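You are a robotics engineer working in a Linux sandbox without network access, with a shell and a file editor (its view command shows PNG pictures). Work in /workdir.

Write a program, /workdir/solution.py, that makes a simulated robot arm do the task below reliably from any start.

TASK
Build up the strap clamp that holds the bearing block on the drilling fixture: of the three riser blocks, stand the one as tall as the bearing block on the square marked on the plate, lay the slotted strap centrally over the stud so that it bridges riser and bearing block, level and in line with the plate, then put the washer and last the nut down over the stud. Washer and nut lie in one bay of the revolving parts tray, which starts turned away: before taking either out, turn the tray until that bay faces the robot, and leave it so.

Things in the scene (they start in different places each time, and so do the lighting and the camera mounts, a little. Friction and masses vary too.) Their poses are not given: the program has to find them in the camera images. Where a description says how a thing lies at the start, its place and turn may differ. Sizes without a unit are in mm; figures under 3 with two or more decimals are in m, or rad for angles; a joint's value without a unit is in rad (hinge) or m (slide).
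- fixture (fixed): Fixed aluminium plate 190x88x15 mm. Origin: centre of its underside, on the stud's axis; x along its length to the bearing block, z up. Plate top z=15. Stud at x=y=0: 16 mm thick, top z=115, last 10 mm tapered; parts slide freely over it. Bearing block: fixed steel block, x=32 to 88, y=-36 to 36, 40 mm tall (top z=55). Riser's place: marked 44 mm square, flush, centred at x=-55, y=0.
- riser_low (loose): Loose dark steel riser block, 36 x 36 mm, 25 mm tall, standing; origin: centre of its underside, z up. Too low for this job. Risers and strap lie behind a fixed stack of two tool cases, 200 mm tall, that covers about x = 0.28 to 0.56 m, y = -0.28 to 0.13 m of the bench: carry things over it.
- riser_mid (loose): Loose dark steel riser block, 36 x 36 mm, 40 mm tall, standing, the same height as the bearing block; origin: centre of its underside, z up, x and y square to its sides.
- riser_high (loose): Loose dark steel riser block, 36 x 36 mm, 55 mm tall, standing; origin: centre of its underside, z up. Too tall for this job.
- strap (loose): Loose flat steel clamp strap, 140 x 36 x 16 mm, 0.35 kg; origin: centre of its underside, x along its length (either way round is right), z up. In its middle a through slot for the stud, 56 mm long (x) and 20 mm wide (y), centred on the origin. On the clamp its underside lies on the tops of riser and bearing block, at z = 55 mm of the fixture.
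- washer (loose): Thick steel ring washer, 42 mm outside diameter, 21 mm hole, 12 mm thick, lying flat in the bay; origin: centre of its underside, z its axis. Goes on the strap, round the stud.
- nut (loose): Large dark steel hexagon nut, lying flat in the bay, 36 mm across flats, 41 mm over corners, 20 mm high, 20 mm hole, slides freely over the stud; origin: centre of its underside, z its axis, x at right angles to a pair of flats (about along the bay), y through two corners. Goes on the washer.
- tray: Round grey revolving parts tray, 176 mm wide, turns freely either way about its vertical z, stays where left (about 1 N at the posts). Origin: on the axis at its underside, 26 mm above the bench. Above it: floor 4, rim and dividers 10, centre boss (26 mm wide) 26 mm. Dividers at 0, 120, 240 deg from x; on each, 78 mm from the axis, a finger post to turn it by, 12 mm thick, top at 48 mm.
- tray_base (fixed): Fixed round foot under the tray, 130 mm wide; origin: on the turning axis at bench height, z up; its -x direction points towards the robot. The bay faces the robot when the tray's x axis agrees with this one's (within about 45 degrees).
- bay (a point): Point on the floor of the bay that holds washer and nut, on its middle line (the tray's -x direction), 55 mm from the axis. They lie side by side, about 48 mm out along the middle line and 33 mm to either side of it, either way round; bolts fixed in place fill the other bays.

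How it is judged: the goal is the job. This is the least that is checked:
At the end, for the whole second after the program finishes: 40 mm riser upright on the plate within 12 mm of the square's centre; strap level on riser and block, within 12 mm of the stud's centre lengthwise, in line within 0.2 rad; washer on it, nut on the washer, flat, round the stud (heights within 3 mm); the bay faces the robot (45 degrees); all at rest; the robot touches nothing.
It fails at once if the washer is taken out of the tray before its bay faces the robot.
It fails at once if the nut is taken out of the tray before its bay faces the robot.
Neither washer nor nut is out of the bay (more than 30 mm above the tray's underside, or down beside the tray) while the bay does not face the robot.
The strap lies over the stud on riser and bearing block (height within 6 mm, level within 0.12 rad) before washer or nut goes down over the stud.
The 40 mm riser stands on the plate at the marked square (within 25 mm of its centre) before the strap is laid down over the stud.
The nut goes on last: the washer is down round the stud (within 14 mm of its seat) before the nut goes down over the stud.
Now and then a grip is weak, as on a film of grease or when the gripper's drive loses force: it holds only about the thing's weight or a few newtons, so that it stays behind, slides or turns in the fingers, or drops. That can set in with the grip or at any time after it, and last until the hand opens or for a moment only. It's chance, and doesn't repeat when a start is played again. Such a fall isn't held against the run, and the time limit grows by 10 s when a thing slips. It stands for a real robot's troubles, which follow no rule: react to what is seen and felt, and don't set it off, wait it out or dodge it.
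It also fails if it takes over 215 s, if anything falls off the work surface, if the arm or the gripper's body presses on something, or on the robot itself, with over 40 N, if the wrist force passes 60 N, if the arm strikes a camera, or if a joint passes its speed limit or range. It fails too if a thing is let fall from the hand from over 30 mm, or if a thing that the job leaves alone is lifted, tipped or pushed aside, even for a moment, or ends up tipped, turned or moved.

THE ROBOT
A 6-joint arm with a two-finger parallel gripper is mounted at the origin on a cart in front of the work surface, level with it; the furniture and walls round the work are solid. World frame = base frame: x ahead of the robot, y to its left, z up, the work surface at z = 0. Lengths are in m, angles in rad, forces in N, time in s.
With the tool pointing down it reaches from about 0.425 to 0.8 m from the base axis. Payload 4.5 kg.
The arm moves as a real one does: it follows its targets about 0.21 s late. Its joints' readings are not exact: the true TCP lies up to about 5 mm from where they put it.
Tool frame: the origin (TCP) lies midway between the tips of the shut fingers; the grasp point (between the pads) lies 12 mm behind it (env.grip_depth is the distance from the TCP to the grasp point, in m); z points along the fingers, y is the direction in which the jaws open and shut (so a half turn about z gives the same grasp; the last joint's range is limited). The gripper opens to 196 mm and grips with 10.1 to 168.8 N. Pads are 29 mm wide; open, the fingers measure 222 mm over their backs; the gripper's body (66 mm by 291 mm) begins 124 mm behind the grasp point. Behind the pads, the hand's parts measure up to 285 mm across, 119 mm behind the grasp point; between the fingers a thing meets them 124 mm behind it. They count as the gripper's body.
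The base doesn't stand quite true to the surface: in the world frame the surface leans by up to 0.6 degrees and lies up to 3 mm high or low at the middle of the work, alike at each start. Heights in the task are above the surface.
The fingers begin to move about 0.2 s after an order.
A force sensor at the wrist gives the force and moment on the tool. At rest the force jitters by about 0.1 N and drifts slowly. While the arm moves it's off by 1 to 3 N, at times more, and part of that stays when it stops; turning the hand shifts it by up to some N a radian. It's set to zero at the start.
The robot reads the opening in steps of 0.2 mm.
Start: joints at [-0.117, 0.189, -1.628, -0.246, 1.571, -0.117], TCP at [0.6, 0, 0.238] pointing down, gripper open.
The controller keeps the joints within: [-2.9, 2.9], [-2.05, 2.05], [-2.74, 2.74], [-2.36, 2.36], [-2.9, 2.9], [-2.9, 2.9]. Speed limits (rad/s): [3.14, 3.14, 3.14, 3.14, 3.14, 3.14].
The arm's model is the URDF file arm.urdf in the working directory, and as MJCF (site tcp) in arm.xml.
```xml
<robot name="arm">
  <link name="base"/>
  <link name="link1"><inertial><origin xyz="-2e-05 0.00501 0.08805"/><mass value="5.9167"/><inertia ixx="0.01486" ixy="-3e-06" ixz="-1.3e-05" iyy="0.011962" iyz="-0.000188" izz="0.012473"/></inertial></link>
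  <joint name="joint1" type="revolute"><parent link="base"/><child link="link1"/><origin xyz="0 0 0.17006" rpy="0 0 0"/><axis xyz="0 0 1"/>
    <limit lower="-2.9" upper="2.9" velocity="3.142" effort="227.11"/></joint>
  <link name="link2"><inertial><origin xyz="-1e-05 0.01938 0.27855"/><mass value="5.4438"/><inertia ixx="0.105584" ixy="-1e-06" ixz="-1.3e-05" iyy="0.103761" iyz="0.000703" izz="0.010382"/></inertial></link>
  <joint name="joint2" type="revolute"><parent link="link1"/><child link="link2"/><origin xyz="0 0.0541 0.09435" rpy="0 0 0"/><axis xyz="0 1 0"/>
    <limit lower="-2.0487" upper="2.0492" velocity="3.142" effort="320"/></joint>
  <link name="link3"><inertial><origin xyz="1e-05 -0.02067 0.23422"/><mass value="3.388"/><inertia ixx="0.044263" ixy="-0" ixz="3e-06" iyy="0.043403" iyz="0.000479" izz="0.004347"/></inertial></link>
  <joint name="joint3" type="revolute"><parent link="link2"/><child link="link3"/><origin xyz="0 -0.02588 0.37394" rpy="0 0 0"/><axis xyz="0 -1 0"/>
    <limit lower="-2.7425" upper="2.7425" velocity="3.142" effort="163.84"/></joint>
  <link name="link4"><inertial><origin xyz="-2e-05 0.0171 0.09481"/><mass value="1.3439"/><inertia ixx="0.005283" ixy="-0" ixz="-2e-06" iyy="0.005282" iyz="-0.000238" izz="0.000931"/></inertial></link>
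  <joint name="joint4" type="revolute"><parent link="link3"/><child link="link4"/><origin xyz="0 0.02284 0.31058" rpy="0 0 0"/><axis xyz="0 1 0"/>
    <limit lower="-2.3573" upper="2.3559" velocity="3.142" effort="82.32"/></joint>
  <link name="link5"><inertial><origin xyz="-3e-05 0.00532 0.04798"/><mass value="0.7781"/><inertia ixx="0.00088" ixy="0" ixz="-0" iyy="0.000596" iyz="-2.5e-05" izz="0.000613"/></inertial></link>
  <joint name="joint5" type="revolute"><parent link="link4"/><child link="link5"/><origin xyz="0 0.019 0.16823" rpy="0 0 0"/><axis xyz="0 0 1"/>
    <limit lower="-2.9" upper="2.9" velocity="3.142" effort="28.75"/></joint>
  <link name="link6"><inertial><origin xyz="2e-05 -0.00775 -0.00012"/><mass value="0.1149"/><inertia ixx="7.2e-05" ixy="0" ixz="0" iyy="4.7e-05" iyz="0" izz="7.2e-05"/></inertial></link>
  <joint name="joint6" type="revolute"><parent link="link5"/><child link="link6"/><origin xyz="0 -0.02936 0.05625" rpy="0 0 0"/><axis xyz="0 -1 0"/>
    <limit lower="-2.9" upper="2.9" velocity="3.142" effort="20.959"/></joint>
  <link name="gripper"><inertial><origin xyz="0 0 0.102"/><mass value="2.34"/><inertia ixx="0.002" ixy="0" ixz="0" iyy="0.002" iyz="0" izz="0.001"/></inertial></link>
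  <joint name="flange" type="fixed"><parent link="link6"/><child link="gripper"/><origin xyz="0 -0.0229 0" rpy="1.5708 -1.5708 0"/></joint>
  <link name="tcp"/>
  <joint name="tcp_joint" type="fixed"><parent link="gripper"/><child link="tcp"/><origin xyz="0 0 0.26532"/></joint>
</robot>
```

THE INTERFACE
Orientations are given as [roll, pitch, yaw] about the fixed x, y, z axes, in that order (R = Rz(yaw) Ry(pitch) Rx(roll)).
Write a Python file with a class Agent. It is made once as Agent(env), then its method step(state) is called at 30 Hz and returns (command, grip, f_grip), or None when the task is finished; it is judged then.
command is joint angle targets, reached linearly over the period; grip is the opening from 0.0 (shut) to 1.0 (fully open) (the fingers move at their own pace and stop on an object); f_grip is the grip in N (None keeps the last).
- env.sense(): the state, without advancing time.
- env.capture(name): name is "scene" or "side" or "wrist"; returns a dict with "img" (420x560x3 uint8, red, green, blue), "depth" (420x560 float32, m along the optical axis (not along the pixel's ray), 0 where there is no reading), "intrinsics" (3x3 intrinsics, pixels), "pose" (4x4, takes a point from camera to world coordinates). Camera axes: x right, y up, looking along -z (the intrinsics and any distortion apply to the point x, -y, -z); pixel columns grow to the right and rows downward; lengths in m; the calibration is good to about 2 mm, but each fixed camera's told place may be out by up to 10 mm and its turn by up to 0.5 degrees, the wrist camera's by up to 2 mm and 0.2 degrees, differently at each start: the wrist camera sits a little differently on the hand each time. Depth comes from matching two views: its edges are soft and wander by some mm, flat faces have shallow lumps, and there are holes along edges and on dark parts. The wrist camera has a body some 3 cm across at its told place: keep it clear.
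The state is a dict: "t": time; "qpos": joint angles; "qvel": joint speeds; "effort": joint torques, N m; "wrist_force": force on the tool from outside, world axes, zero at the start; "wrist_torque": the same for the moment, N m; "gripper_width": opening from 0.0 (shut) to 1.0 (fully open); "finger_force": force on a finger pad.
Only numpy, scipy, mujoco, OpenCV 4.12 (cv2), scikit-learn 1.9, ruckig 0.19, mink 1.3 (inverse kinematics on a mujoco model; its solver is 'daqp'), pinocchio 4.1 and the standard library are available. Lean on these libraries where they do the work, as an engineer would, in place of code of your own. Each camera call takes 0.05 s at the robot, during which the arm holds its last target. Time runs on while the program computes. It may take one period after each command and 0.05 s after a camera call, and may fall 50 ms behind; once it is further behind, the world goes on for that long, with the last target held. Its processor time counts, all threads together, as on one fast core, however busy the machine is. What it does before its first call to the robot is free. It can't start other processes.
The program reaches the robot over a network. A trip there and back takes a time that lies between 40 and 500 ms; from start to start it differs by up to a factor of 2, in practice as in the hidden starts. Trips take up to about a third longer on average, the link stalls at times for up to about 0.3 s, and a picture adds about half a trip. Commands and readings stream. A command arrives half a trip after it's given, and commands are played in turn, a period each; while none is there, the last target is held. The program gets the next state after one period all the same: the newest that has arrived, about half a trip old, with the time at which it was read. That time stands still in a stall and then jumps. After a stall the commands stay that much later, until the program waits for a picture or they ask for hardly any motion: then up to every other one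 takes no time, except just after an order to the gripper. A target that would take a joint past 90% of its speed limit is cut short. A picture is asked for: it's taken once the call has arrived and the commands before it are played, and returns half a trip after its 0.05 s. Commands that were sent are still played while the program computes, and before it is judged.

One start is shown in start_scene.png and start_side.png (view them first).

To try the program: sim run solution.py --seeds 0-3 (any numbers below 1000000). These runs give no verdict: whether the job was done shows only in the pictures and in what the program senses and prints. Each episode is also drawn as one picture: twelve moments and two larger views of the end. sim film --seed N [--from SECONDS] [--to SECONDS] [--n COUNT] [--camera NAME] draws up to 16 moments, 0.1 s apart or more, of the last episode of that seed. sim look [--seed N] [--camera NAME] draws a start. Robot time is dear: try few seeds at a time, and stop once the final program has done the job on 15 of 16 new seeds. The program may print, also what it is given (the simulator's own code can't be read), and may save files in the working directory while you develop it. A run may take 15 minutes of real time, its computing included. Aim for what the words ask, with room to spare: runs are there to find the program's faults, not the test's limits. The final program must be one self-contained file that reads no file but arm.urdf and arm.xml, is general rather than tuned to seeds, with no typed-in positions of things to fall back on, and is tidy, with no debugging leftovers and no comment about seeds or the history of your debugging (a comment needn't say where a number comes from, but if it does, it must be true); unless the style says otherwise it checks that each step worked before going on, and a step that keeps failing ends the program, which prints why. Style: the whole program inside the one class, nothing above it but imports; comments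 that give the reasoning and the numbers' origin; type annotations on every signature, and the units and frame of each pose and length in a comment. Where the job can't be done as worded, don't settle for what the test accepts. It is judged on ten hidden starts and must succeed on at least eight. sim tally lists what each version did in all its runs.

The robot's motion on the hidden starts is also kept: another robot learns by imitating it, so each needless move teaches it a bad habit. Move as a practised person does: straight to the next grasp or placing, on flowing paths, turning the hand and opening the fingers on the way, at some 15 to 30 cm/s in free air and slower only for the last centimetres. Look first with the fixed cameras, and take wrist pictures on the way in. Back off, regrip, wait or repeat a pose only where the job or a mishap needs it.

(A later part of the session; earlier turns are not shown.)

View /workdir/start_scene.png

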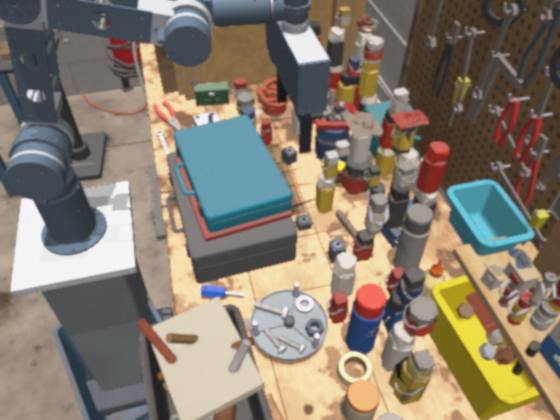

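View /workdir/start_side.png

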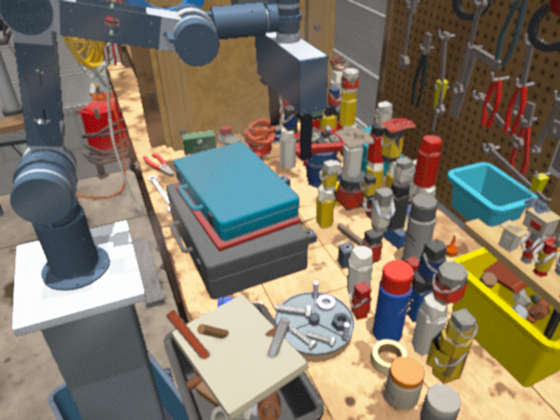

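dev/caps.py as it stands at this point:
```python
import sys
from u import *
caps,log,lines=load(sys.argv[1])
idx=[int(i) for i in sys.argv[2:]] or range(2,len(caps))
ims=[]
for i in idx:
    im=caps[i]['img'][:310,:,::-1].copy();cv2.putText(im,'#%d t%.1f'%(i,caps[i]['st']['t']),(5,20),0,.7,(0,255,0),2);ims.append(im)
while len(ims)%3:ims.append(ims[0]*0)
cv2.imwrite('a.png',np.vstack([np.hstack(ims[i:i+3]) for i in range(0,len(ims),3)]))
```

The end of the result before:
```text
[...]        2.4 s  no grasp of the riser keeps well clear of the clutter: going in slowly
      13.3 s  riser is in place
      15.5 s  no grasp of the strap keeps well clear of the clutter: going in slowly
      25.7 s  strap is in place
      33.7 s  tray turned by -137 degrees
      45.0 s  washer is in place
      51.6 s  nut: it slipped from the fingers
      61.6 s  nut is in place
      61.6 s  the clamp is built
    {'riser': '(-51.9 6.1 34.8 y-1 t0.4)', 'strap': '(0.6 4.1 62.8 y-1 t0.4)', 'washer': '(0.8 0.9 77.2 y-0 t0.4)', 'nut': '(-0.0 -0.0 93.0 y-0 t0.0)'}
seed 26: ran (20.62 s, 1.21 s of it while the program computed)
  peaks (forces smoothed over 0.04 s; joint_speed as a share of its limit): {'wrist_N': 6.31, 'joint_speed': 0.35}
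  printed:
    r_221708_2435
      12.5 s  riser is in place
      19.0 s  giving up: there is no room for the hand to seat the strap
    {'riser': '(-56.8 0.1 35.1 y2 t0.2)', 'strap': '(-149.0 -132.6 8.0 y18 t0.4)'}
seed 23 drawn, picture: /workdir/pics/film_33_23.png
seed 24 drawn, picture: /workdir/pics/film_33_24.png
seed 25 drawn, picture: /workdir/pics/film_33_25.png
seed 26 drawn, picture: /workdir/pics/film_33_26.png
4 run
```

```bash
cd /workdir; cat data/r_*2435.txt; cat data/r_*2428.txt; cat data/r_*2431.txt; cat data/r_*2433.txt; cd dev; python caps.py 2435
```

View /workdir/dev/a.png

```text
   0.0 #2 find riser (605.6 -171.3 18.8 y3 t0.5) 0.87
   0.0 #2 find strap (679.0 134.0 8.7 y112 t0.5) 0.95
   0.0 grasp (605.5 -171.3 11.8 y3 t0.5) open 48 False
   2.4   move 2.4s to (606.1 -172.0 121.8 y3 t0.5) ok=True Fmax [1.1 2.2 2.3] w 48.1 ff 0.0
   2.8 #3 find riser (607.2 -169.6 19.8 y4 t0.5) 0.98
   2.8 grasp (607.2 -169.5 12.8 y4 t0.5) open 48 False
   4.0   move 1.3s to (607.2 -169.5 12.8 y4 t0.5) ok=True Fmax [0.8 1.8 3.7] w 47.9 ff 0.0
   7.8   move 2.9s to (416.4 253.3 200.0 y63 t0.0) ok=True Fmax [1.9 3.4 5.6] w 35.8 ff 17.9
   8.1 #4 find riser (415.1 252.2 208.6 y62 t0.3) 1.00
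   8.1 hand (0.0 0.0 -7.0 y-0 t0.0) -> (-0.1 0.0 -7.1 y-0 t0.0)
   8.1 #4 find fixture (536.7 272.0 0.2 y94 t0.4) 
  10.5   move 2.4s to (540.5 217.2 28.5 y94 t0.4) ok=True Fmax [2.3 2.1 4.7] w 35.8 ff 17.9
  12.2   move 0.9s to (541.3 217.2 138.5 y94 t0.4) ok=True Fmax [0.8 1.  2.4] w 47.7 ff 0.0
  12.5 fixture (536.5 272.7 1.3 y93 t0.3)
  12.5 #5 find riser (540.6 217.0 36.1 y95 t0.5) 0.95
  12.5 ** riser is in place
  12.5 grasp (670.4 130.6 13.4 y21 t14.9) open 152 False
  14.3   move 1.8s to (644.5 119.4 119.8 y21 t14.9) ok=True Fmax [1.5 1.8 3.1] w 152.1 ff 0.0
  14.6 #6 find strap (678.7 133.4 8.3 y111 t0.6) 0.95
  14.6 grasp (670.1 130.0 13.0 y21 t14.7) open 152 False
  16.1   move 1.5s to (670.1 130.0 13.0 y21 t14.7) ok=True Fmax [1.  0.9 2.9] w 152.1 ff 0.0
  18.7   move 1.7s to (528.1 272.0 166.5 y3 t14.7) ok=True Fmax [2.1 3.1 7. ] w 138.8 ff 20.8
  19.0 #7 find strap (539.6 271.0 161.4 y94 t3.0) 0.96
  19.0 hand (7.7 0.0 6.9 y-90 t15.0) -> (8.1 -0.0 7.0 y-90 t17.6)
  19.0 fixture (536.9 273.7 1.0 y94 t0.2)
  19.0 ** giving up: there is no room for the hand to seat the strap
   0.0 #2 find riser None 
   0.0 #2 find strap (632.2 209.3 8.5 y66 t0.4) 1.00
   0.0 #2 find riser None 
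   1.9   move 1.9s to (635.6 -124.2 230.0 y-11 t0.0) ok=True Fmax [1.3 3.  1.2] w 196.0 ff 0.0
   2.1 #3 find riser (627.7 -323.7 18.4 y74 t0.4) 0.88
   2.1 grasp (627.6 -323.7 11.4 y-16 t0.4) open 48 True
   3.7   move 1.5s to (628.3 -324.4 151.4 y-16 t0.4) ok=True Fmax [1.2 2.7 2.1] w 47.9 ff 0.0
   3.9 #4 find riser (628.7 -323.9 17.9 y-13 t0.4) 0.39
   3.9 grasp (628.9 -323.1 14.7 y-103 t15.3) open 48 True
   3.9 ** no grasp of the riser keeps well clear of the clutter: going in slowly
   7.7   move 3.7s to (628.9 -323.1 14.7 y-103 t15.3) ok=True Fmax [3.  3.6 2.8] w 47.9 ff 0.0
   9.4 ** riser: it slipped from the fingers
   9.4 grasp (627.0 -331.3 48.4 y-103 t15.5) open 48 True
  10.1   move 0.7s to (621.0 -360.1 154.4 y-103 t15.5) ok=True Fmax [2.4 3.6 3.5] w 47.9 ff 0.0
  10.3 #5 find riser None 
  12.4   move 2.1s to (596.1 -168.1 200.0 y16 t0.0) ok=True Fmax [2.3 3.6 1.7] w 47.9 ff 0.0
  12.7 #6 find riser (626.1 -332.1 17.3 y-15 t0.4) 0.48
  12.7 grasp (637.9 -334.4 12.8 y75 t10.2) open 67 False
  14.5   move 1.8s to (632.1 -358.7 150.5 y75 t10.2) ok=True Fmax [1.8 3.1 1.8] w 67.0 ff 0.0
  14.8 #7 find riser (626.1 -332.1 18.3 y-18 t0.4) 0.30
  14.8 grasp (637.6 -335.3 12.5 y72 t5.3) open 67 False
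  16.5   move 1.7s to (637.6 -335.3 12.5 y72 t5.3) ok=True Fmax [3.2 3.1 3.7] w 67.0 ff 0.0
  20.6   move 3.2s to (446.4 216.3 200.0 y73 t0.0) ok=True Fmax [3.6 4.  5.2] w 35.8 ff 18.0
  20.8 #8 find riser (447.1 212.7 209.2 y-17 t4.8) 1.00
  20.8 hand (-0.0 -0.0 -5.8 y90 t5.0) -> (-0.6 -0.0 -6.5 y90 t5.0)
  20.8 #8 find fixture (510.5 306.4 0.4 y83 t0.3) 
  22.9   move 2.1s to (504.2 253.0 29.5 y83 t4.9) ok=True Fmax [4.3 2.5 4.5] w 35.8 ff 18.0
  24.4   move 0.9s to (503.6 243.5 139.1 y83 t4.9) ok=True Fmax [2.3 2.1 2.7] w 47.7 ff 0.0
  24.6 fixture (510.4 306.9 1.1 y83 t0.1)
  24.6 #9 find riser (503.3 250.9 36.0 y-7 t0.3) 0.96
  24.6 ** riser is in place
  24.6 grasp (639.5 206.0 3.5 y-24 t0.4) open 147 True
  26.8   move 2.1s to (640.7 205.0 233.4 y-24 t0.4) ok=True Fmax [3.4 2.9 1.6] w 147.1 ff 0.0
  27.0 #10 find strap (631.9 208.8 8.5 y67 t0.4) 0.90
  27.0 grasp (638.8 205.8 6.0 y-23 t10.4) open 152 True
  27.0 ** no grasp of the strap keeps well clear of the clutter: going in slowly
  30.1   move 3.1s to (638.8 205.8 6.0 y-23 t10.4) ok=True Fmax [3.4 1.9 4.5] w 152.1 ff 0.0
  32.9   move 2.1s to (518.2 306.2 152.2 y-7 t10.1) ok=True Fmax [2.6 2.9 7.8] w 139.6 ff 20.8
  33.2 #11 find strap (514.3 306.6 156.6 y83 t0.2) 0.96
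  33.2 hand (-7.9 0.0 -1.1 y-90 t10.0) -> (-7.2 0.0 -1.7 y-90 t10.0)
  33.2 fixture (510.7 306.7 1.9 y83 t0.5)
  34.9   move 1.7s to (517.9 306.0 62.4 y-7 t10.4) ok=True Fmax [0.9 0.9 6.6] w 139.6 ff 20.8
  36.4   move 0.9s to (537.6 304.0 170.6 y-7 t10.4) ok=True Fmax [1.  1.5 2.8] w 151.5 ff 0.0
  36.6 fixture (510.8 306.8 2.1 y83 t0.2)
  36.6 #12 find strap (511.5 307.5 64.4 y83 t0.4) 0.95
  36.6 ** strap is in place
  39.8   move 3.2s to (467.6 -387.8 200.0 y-24 t0.0) ok=True Fmax [1.9 2.9 2.1] w 21.9 ff 0.0
  40.0 #13 find washer (552.1 -392.9 33.6 y19 t0.8) 0.95
  40.0 #13 find nut (526.9 -455.0 37.7 y149 t0.8) 0.97
  40.0 tray (496.2 -406.2 24.8 y158 t0.4) err 178.5
  42.7   move 2.6s to (557.7 -358.5 61.2 y-99 t0.0) ok=True Fmax [2.2 3.2 2.2] w 21.9 ff 0.0
  45.3   move 2.1s to (433.4 -452.8 60.4 y-99 t0.0) ok=True Fmax [13.5  6.3  6.6] w 11.6 ff 10.1
  45.7 ** tray turned by 178 degrees
  45.7 grasp (440.0 -418.2 35.1 y-73 t0.6) open 54 False
  46.7   move 1.0s to (439.0 -418.6 145.1 y-73 t0.6) ok=True Fmax [2.7 2.9 3. ] w 52.0 ff 0.0
  47.0 #14 find washer (440.5 -412.6 34.2 y-163 t0.8) 0.96
  47.0 tray (498.5 -405.5 25.0 y-29 t0.8) err 5.5
  47.0 grasp (440.5 -412.7 35.9 y-148 t0.8) open 54 False
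  49.4   move 2.4s to (440.5 -412.7 35.9 y-148 t0.8) ok=True Fmax [4.  3.4 3.3] w 54.1 ff 0.0
  50.8 ** washer: it slipped from the fingers
  50.8 grasp (439.6 -411.7 37.8 y-148 t1.0) open 54 False
  51.4   move 0.7s to (440.7 -413.4 147.8 y-148 t1.0) ok=True Fmax [3.7 2.9 3.7] w 53.9 ff 0.0
  51.6 #15 find washer (437.0 -401.6 34.3 y-163 t0.8) 0.82
  51.6 tray (498.8 -406.4 25.1 y-30 t1.0) err 6.3
  51.6 grasp (437.0 -401.6 35.8 y-148 t0.8) open 54 False
  53.0   move 1.4s to (437.0 -401.6 35.8 y-148 t0.8) ok=True Fmax [4.  2.7 3.3] w 54.1 ff 0.0
  57.3   move 3.5s to (510.3 306.4 150.1 y-112 t0.2) ok=True Fmax [4.1 4.2 3.9] w 40.4 ff 18.0
  57.5 #16 find washer (510.3 304.1 150.9 y-127 t0.3) 0.75
  57.5 hand (-0.0 0.0 1.5 y15 t0.0) -> (-0.2 0.0 1.3 y15 t0.0)
  57.5 fixture (511.5 306.0 1.6 y83 t0.6)
  58.9   move 1.3s to (511.4 305.1 80.4 y-112 t0.6) ok=True Fmax [2.7 3.1 3.2] w 40.4 ff 18.0
  60.4   move 0.9s to (511.2 303.9 190.3 y-112 t0.6) ok=True Fmax [2.2 3.  2.8] w 52.4 ff 0.0
  60.7 fixture (511.4 306.6 1.2 y83 t0.5)
  60.7 #17 find washer (511.9 306.4 78.2 y83 t0.5) 0.37
  60.7 ** washer is in place
  60.7 grasp (466.5 -357.4 42.6 y-123 t10.5) open 48 False
  63.8   move 3.2s to (455.1 -373.9 150.8 y-123 t10.5) ok=True Fmax [3.4 4.  3.4] w 47.9 ff 0.0
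  64.0 #18 find nut (473.2 -354.4 39.4 y-39 t0.8) 0.80
  64.0 tray (498.4 -406.3 24.9 y-29 t1.0) err 5.4
  64.0 grasp (473.2 -354.4 39.4 y-129 t10.5) open 48 False
  65.5   move 1.4s to (473.2 -354.4 39.4 y-129 t10.5) ok=True Fmax [3.6 3.3 3.8] w 47.9 ff 0.0
  69.6   move 3.4s to (512.5 306.1 151.7 y-112 t10.0) ok=True Fmax [4.3 4.9 3.9] w 35.8 ff 18.0
  69.8 #19 find nut (511.9 302.6 153.7 y-21 t0.9) 0.79
  69.8 hand (0.0 0.0 0.0 y-90 t10.0) -> (0.5 0.0 -0.2 y-90 t10.0)
  69.8 fixture (511.4 306.8 1.3 y84 t0.3)
  70.9   move 1.1s to (512.0 306.9 94.7 y-111 t10.1) ok=True Fmax [2.9 3.1 3.6] w 35.8 ff 18.0
  72.4   move 0.9s to (505.5 288.7 203.0 y-111 t10.1) ok=True Fmax [2.6 2.8 3.5] w 47.7 ff 0.0
  72.6 fixture (511.0 307.2 1.1 y84 t0.5)
  72.6 #20 find nut (511.7 306.7 94.1 y84 t0.5) 0.77
  72.6 ** nut is in place
  72.6 ** the clamp is built
   0.0 #2 find riser (619.4 -235.9 19.9 y62 t0.4) 0.64
   0.0 #2 find strap None 
   0.0 grasp (618.6 -235.4 16.7 y-28 t15.4) open 48 False
   3.0   move 3.0s to (652.1 -254.2 156.5 y-28 t15.4) ok=True Fmax [1.9 2.3 3.2] w 47.9 ff 0.0
   3.4 #3 find riser (620.5 -235.9 21.0 y64 t0.4) 0.86
   3.4 grasp (619.7 -235.5 17.7 y-26 t15.2) open 48 False
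   4.8   move 1.4s to (619.7 -235.5 17.7 y-26 t15.2) ok=True Fmax [1.3 1.5 2.6] w 47.9 ff 0.0
   8.8   move 3.2s to (420.6 238.7 200.0 y61 t0.0) ok=True Fmax [2.3 2.5 5.5] w 35.8 ff 18.0
   9.1 #4 find riser (420.1 237.4 203.7 y152 t14.4) 1.00
   9.1 hand (0.0 0.0 -3.4 y-90 t15.0) -> (-0.2 0.0 -2.8 y-90 t15.0)
   9.1 #4 find fixture (438.0 332.8 2.8 y90 t0.0) 
  11.3   move 2.2s to (438.1 277.2 35.6 y90 t15.0) ok=True Fmax [1.6 2.3 5. ] w 35.8 ff 18.0
  13.0   move 1.0s to (438.2 307.0 146.6 y90 t15.0) ok=True Fmax [1.4 1.7 3.3] w 47.7 ff 0.0
  13.3 fixture (438.5 331.3 2.5 y90 t0.2)
  13.3 #5 find riser (437.5 277.9 36.9 y179 t0.4) 0.86
  13.3 ** riser is in place
  13.3 #5 find strap (554.1 258.6 8.7 y-77 t0.4) 0.23
  13.3 grasp (554.0 258.7 3.7 y13 t0.4) open 152 False
  15.3   move 2.0s to (554.8 258.3 118.7 y13 t0.4) ok=True Fmax [2.3 1.8 1.5] w 152.1 ff 0.0
  15.6 #6 find strap (556.0 259.0 9.3 y-78 t0.4) 0.14
  15.6 grasp (556.0 259.0 4.4 y12 t0.4) open 152 False
  17.4   move 1.8s to (556.0 259.0 4.4 y12 t0.4) ok=True Fmax [1.4 1.8 3.1] w 152.1 ff 0.0
  19.6   move 1.4s to (439.1 331.6 146.0 y0 t0.2) ok=True Fmax [2.6 2.8 6.5] w 139.6 ff 18.0
  19.9 #7 find strap (442.0 330.8 150.5 y-90 t0.3) 0.97
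  19.9 hand (0.0 0.0 -5.0 y90 t0.0) -> (0.3 0.0 -5.1 y90 t0.0)
  19.9 fixture (439.6 332.2 2.7 y90 t0.4)
  21.5   move 1.6s to (439.7 332.4 61.2 y-0 t0.4) ok=True Fmax [0.9 1.1 5.2] w 139.6 ff 18.0
  23.4   move 0.9s to (440.3 332.6 171.2 y-0 t0.4) ok=True Fmax [0.8 1.1 2.8] w 151.5 ff 0.0
  23.7 fixture (439.6 332.4 2.9 y90 t0.1)
  23.7 #8 find strap (440.0 333.3 65.2 y-91 t0.2) 1.00
  23.7 ** strap is in place
  26.8   move 3.2s to (495.8 -341.9 200.0 y-50 t0.0) ok=True Fmax [1.8 2.4 2.5] w 21.9 ff 0.0
  27.1 #9 find washer (575.4 -382.6 35.8 y137 t0.6) 0.90
  27.1 #9 find nut (526.4 -427.3 39.7 y63 t0.6) 0.92
  27.1 tray (520.4 -369.3 27.0 y131 t0.5) err -151.9
  29.3   move 2.2s to (494.7 -443.2 62.4 y-80 t0.0) ok=True Fmax [1.3 2.4 2.3] w 21.9 ff 0.0
  31.7   move 1.8s to (508.5 -292.5 63.6 y-80 t0.0) ok=True Fmax [22.1 14.5 19.1] w 11.6 ff 10.1
  32.1 ** tray turned by -152 degrees
  32.1 grasp (465.7 -383.5 37.5 y-75 t0.4) open 49 True
  33.2   move 1.0s to (465.5 -384.4 147.5 y-75 t0.4) ok=True Fmax [1.6 3.3 2.3] w 48.9 ff 0.0
  33.5 #10 find washer (461.3 -380.5 35.6 y-15 t0.6) 0.89
  33.5 tray (520.5 -369.8 26.8 y-22 t0.7) err 0.6
  33.5 grasp (461.3 -380.5 37.1 y-60 t0.6) open 54 True
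  33.5 ** no grasp of the washer keeps well clear of the clutter: going in slowly
  34.9   move 1.4s to (461.3 -380.5 37.1 y-60 t0.6) ok=True Fmax [1.5 1.5 2.5] w 54.1 ff 0.0
  39.3   move 3.5s to (439.7 332.0 150.9 y-60 t0.1) ok=True Fmax [2.  3.  3.6] w 40.6 ff 18.0
  39.6 #11 find washer (440.1 329.5 150.4 y-15 t0.2) 0.76
  39.6 hand (0.0 -0.0 1.5 y-45 t0.0) -> (-0.0 -0.0 1.8 y-45 t0.0)
  39.6 fixture (440.2 331.7 3.1 y90 t0.6)
  40.9   move 1.3s to (440.9 331.1 82.5 y-60 t0.6) ok=True Fmax [1.5 3.1 3.2] w 40.6 ff 18.0
  42.6   move 0.9s to (441.8 330.3 192.4 y-60 t0.6) ok=True Fmax [1.2 2.2 2.5] w 52.6 ff 0.0
  42.9 fixture (440.0 331.3 3.2 y90 t0.1)
  42.9 #12 find washer (440.2 331.3 80.2 y90 t0.1) 0.33
  42.9 ** washer is in place
  42.9 grasp (487.8 -321.1 40.7 y-119 t10.4) open 48 False
  46.1   move 3.2s to (478.5 -338.6 148.9 y-119 t10.4) ok=True Fmax [3.3 3.3 2.1] w 47.9 ff 0.0
  46.4 #13 find nut (489.5 -317.2 40.2 y140 t0.5) 0.86
  46.4 tray (520.0 -370.2 26.5 y-21 t0.8) err -0.1
  46.4 grasp (488.1 -319.0 44.5 y-130 t28.3) open 48 False
  47.9   move 1.5s to (488.1 -319.0 44.5 y-130 t28.3) ok=True Fmax [3.1 2.2 2.6] w 47.9 ff 0.0
  52.2   move 3.4s to (439.2 329.4 158.0 y-120 t27.9) ok=True Fmax [2.2 2.2 3.3] w 35.4 ff 17.9
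  52.5 #14 find nut (440.8 320.7 158.4 y155 t0.2) 0.64
  52.5 hand (0.0 0.0 4.9 y90 t28.0) -> (0.1 0.0 5.1 y90 t28.0)
  52.5 fixture (439.7 331.7 2.5 y90 t0.5)
  53.6   move 1.1s to (439.3 329.9 100.6 y-120 t27.7) ok=True Fmax [1.7 1.5 2.4] w 35.4 ff 17.9
  55.3   move 0.9s to (414.5 285.2 198.0 y-120 t27.7) ok=True Fmax [2.2 1.3 2.3] w 47.4 ff 0.0
  55.6 fixture (439.3 331.4 2.3 y91 t0.6)
  55.6 #15 find nut (440.3 331.6 95.3 y91 t0.6) 0.39
  55.6 ** nut is in place
  55.6 ** the clamp is built
   0.0 #2 find riser (661.3 -60.9 18.5 y-1 t0.4) 0.58
   0.0 #2 find strap (688.9 105.7 8.4 y65 t0.4) 0.82
   0.0 grasp (662.1 -60.9 14.0 y-1 t9.9) open 48 True
   2.1   move 2.1s to (625.3 -61.9 225.9 y-1 t9.9) ok=True Fmax [1.3 2.3 2. ] w 109.7 ff 0.0
   2.4 #3 find riser (661.0 -62.2 18.7 y-1 t0.5) 0.35
   2.4 grasp (661.8 -62.1 14.2 y-2 t9.9) open 48 True
   2.4 ** no grasp of the riser keeps well clear of the clutter: going in slowly
   5.3   move 2.9s to (661.8 -62.1 14.2 y-2 t9.9) ok=True Fmax [1.9 1.9 2.7] w 47.9 ff 0.0
   9.0   move 2.8s to (428.2 240.8 200.0 y77 t0.0) ok=True Fmax [1.8 2.5 5.8] w 36.0 ff 17.8
   9.3 #4 find riser (429.2 238.2 207.8 y74 t9.9) 1.00
   9.3 hand (-0.0 0.0 -4.5 y0 t10.0) -> (-0.8 -0.0 -6.6 y-0 t9.9)
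   9.3 #4 find fixture (420.8 334.2 1.4 y87 t0.3) 
  11.3   move 2.1s to (418.5 281.1 30.5 y87 t10.0) ok=True Fmax [1.  1.1 5.1] w 36.0 ff 17.8
  13.0   move 0.9s to (418.2 262.0 138.8 y87 t10.0) ok=True Fmax [1.6 1.1 3.5] w 47.9 ff 0.0
  13.3 fixture (421.3 334.2 1.4 y88 t0.4)
  13.3 #5 find riser (416.7 279.9 36.2 y87 t0.5) 1.00
  13.3 ** riser is in place
  13.3 grasp (688.9 105.7 9.4 y65 t0.4) open 48 True
  15.2   move 2.0s to (689.3 104.4 189.4 y65 t0.4) ok=True Fmax [2.3 1.9 1.7] w 47.9 ff 0.0
  15.5 #6 find strap (688.1 104.9 7.4 y66 t0.6) 0.46
  15.5 grasp (688.1 104.9 8.3 y66 t0.6) open 48 True
  15.5 ** no grasp of the strap keeps well clear of the clutter: going in slowly
  18.3   move 2.8s to (688.1 104.9 8.3 y66 t0.6) ok=True Fmax [1.7 1.3 3.5] w 47.9 ff 0.0
  21.6   move 2.5s to (422.4 334.0 155.9 y88 t0.4) ok=True Fmax [2.3 2.6 5.8] w 35.8 ff 17.9
  21.9 #7 find strap (423.5 331.6 157.3 y88 t0.5) 0.75
  21.9 hand (0.0 0.0 1.0 y0 t0.0) -> (-0.6 0.0 0.2 y0 t0.0)
  21.9 fixture (421.5 332.8 1.5 y88 t0.8)
  23.7   move 1.8s to (422.4 333.3 65.2 y88 t0.8) ok=True Fmax [1.8 1.3 4.6] w 35.8 ff 17.9
  25.4   move 0.9s to (424.0 333.2 175.2 y88 t0.8) ok=True Fmax [1.7 0.8 3.1] w 47.7 ff 0.0
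  25.7 fixture (421.4 332.9 1.5 y88 t0.3)
  25.7 #8 find strap (420.7 332.5 64.1 y87 t0.4) 0.98
  25.7 ** strap is in place
  29.1   move 3.4s to (441.6 -419.7 200.0 y19 t0.0) ok=True Fmax [1.7 2.9 2.3] w 21.9 ff 0.0
  29.4 #9 find washer (524.3 -445.5 33.4 y14 t0.8) 0.98
  29.4 #9 find nut (462.8 -472.1 37.8 y44 t0.8) 0.88
  29.4 tray (474.0 -415.5 25.1 y113 t0.6) err -137.3
  31.5   move 2.1s to (551.4 -425.9 60.8 y4 t0.0) ok=True Fmax [2.1 1.6 2.4] w 21.9 ff 0.0
  33.7   move 1.7s to (410.4 -460.9 60.8 y4 t0.0) ok=True Fmax [14.1 21.4  9.4] w 18.9 ff 10.1
  33.7 ** tray turned by -137 degrees
  33.7 grasp (416.7 -427.6 35.4 y-64 t0.6) open 54 False
  35.1   move 1.4s to (416.6 -428.7 145.4 y-64 t0.6) ok=True Fmax [20.5 21.8  6.3] w 54.1 ff 0.0
  35.4 #10 find washer (419.0 -429.1 34.3 y-124 t0.7) 1.00
  35.4 tray (475.5 -416.3 25.3 y-23 t0.7) err -1.6
  35.4 grasp (419.1 -429.1 35.8 y-64 t0.7) open 54 False
  36.8   move 1.4s to (419.1 -429.1 35.8 y-64 t0.7) ok=True Fmax [1.2 0.8 3.2] w 54.1 ff 0.0
  41.4   move 3.7s to (422.2 332.7 154.4 y-62 t0.3) ok=True Fmax [1.8 3.1 4. ] w 40.8 ff 18.0
  41.7 #11 find washer (422.7 330.2 154.7 y-122 t0.4) 0.85
  41.7 hand (0.0 0.0 1.4 y60 t0.0) -> (-0.0 0.0 1.3 y60 t0.0)
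  41.7 fixture (424.2 332.3 1.6 y88 t0.6)
  43.1   move 1.4s to (424.9 332.0 80.4 y-62 t0.6) ok=True Fmax [1.  2.1 2.8] w 40.8 ff 18.0
  44.7   move 0.9s to (425.9 331.5 190.4 y-62 t0.6) ok=True Fmax [1.2 1.2 2.3] w 52.7 ff 0.0
  45.0 fixture (423.9 332.7 1.4 y88 t0.1)
  45.0 #12 find washer (424.1 332.6 78.4 y88 t0.1) 0.59
  45.0 ** washer is in place
  45.0 grasp (443.9 -366.4 36.5 y-124 t0.6) open 48 False
  48.3   move 3.3s to (443.8 -367.5 146.5 y-124 t0.6) ok=True Fmax [1.5 3.4 2.2] w 47.9 ff 0.0
  48.6 #13 find nut (443.6 -369.4 39.0 y-91 t0.5) 0.95
  48.6 tray (475.0 -418.0 24.8 y-24 t0.4) err -1.3
  48.6 grasp (443.6 -369.4 36.5 y-121 t0.5) open 48 False
  50.0   move 1.4s to (443.6 -369.4 36.5 y-121 t0.5) ok=True Fmax [1.3 1.6 2.8] w 47.9 ff 0.0
  51.6 ** nut: it slipped from the fingers
  51.6 grasp (442.8 -368.7 35.7 y-121 t0.6) open 48 False
  52.2   move 0.6s to (443.3 -369.8 145.7 y-121 t0.6) ok=True Fmax [0.8 1.8 2.9] w 47.7 ff 0.0
  52.6 #14 find nut (443.4 -368.9 39.0 y-92 t0.5) 0.97
  52.6 tray (474.8 -417.9 24.8 y-23 t0.4) err -1.5
  52.6 grasp (443.4 -368.9 36.5 y-122 t0.5) open 48 False
  54.0   move 1.4s to (443.4 -368.9 36.5 y-122 t0.5) ok=True Fmax [0.8 1.7 2.8] w 47.9 ff 0.0
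  58.3   move 3.5s to (424.2 332.5 149.4 y-107 t0.1) ok=True Fmax [2.  2.6 3.8] w 35.8 ff 18.0
  58.6 #15 find nut (424.7 329.8 153.7 y-76 t0.4) 0.88
  58.6 hand (0.0 0.0 -2.5 y-30 t0.0) -> (0.0 0.0 -2.8 y-30 t0.0)
  58.6 fixture (424.1 331.2 1.6 y88 t0.2)
  59.7   move 1.1s to (423.8 331.1 92.4 y-107 t0.2) ok=True Fmax [1.3 1.5 2.8] w 35.8 ff 18.0
  61.3   move 0.9s to (423.4 331.0 202.4 y-107 t0.2) ok=True Fmax [1.4 0.9 3.1] w 47.7 ff 0.0
  61.6 fixture (424.3 331.5 1.3 y88 t0.5)
  61.6 #16 find nut (425.0 331.8 94.3 y88 t0.5) 0.69
  61.6 ** nut is in place
  61.6 ** the clamp is built
```

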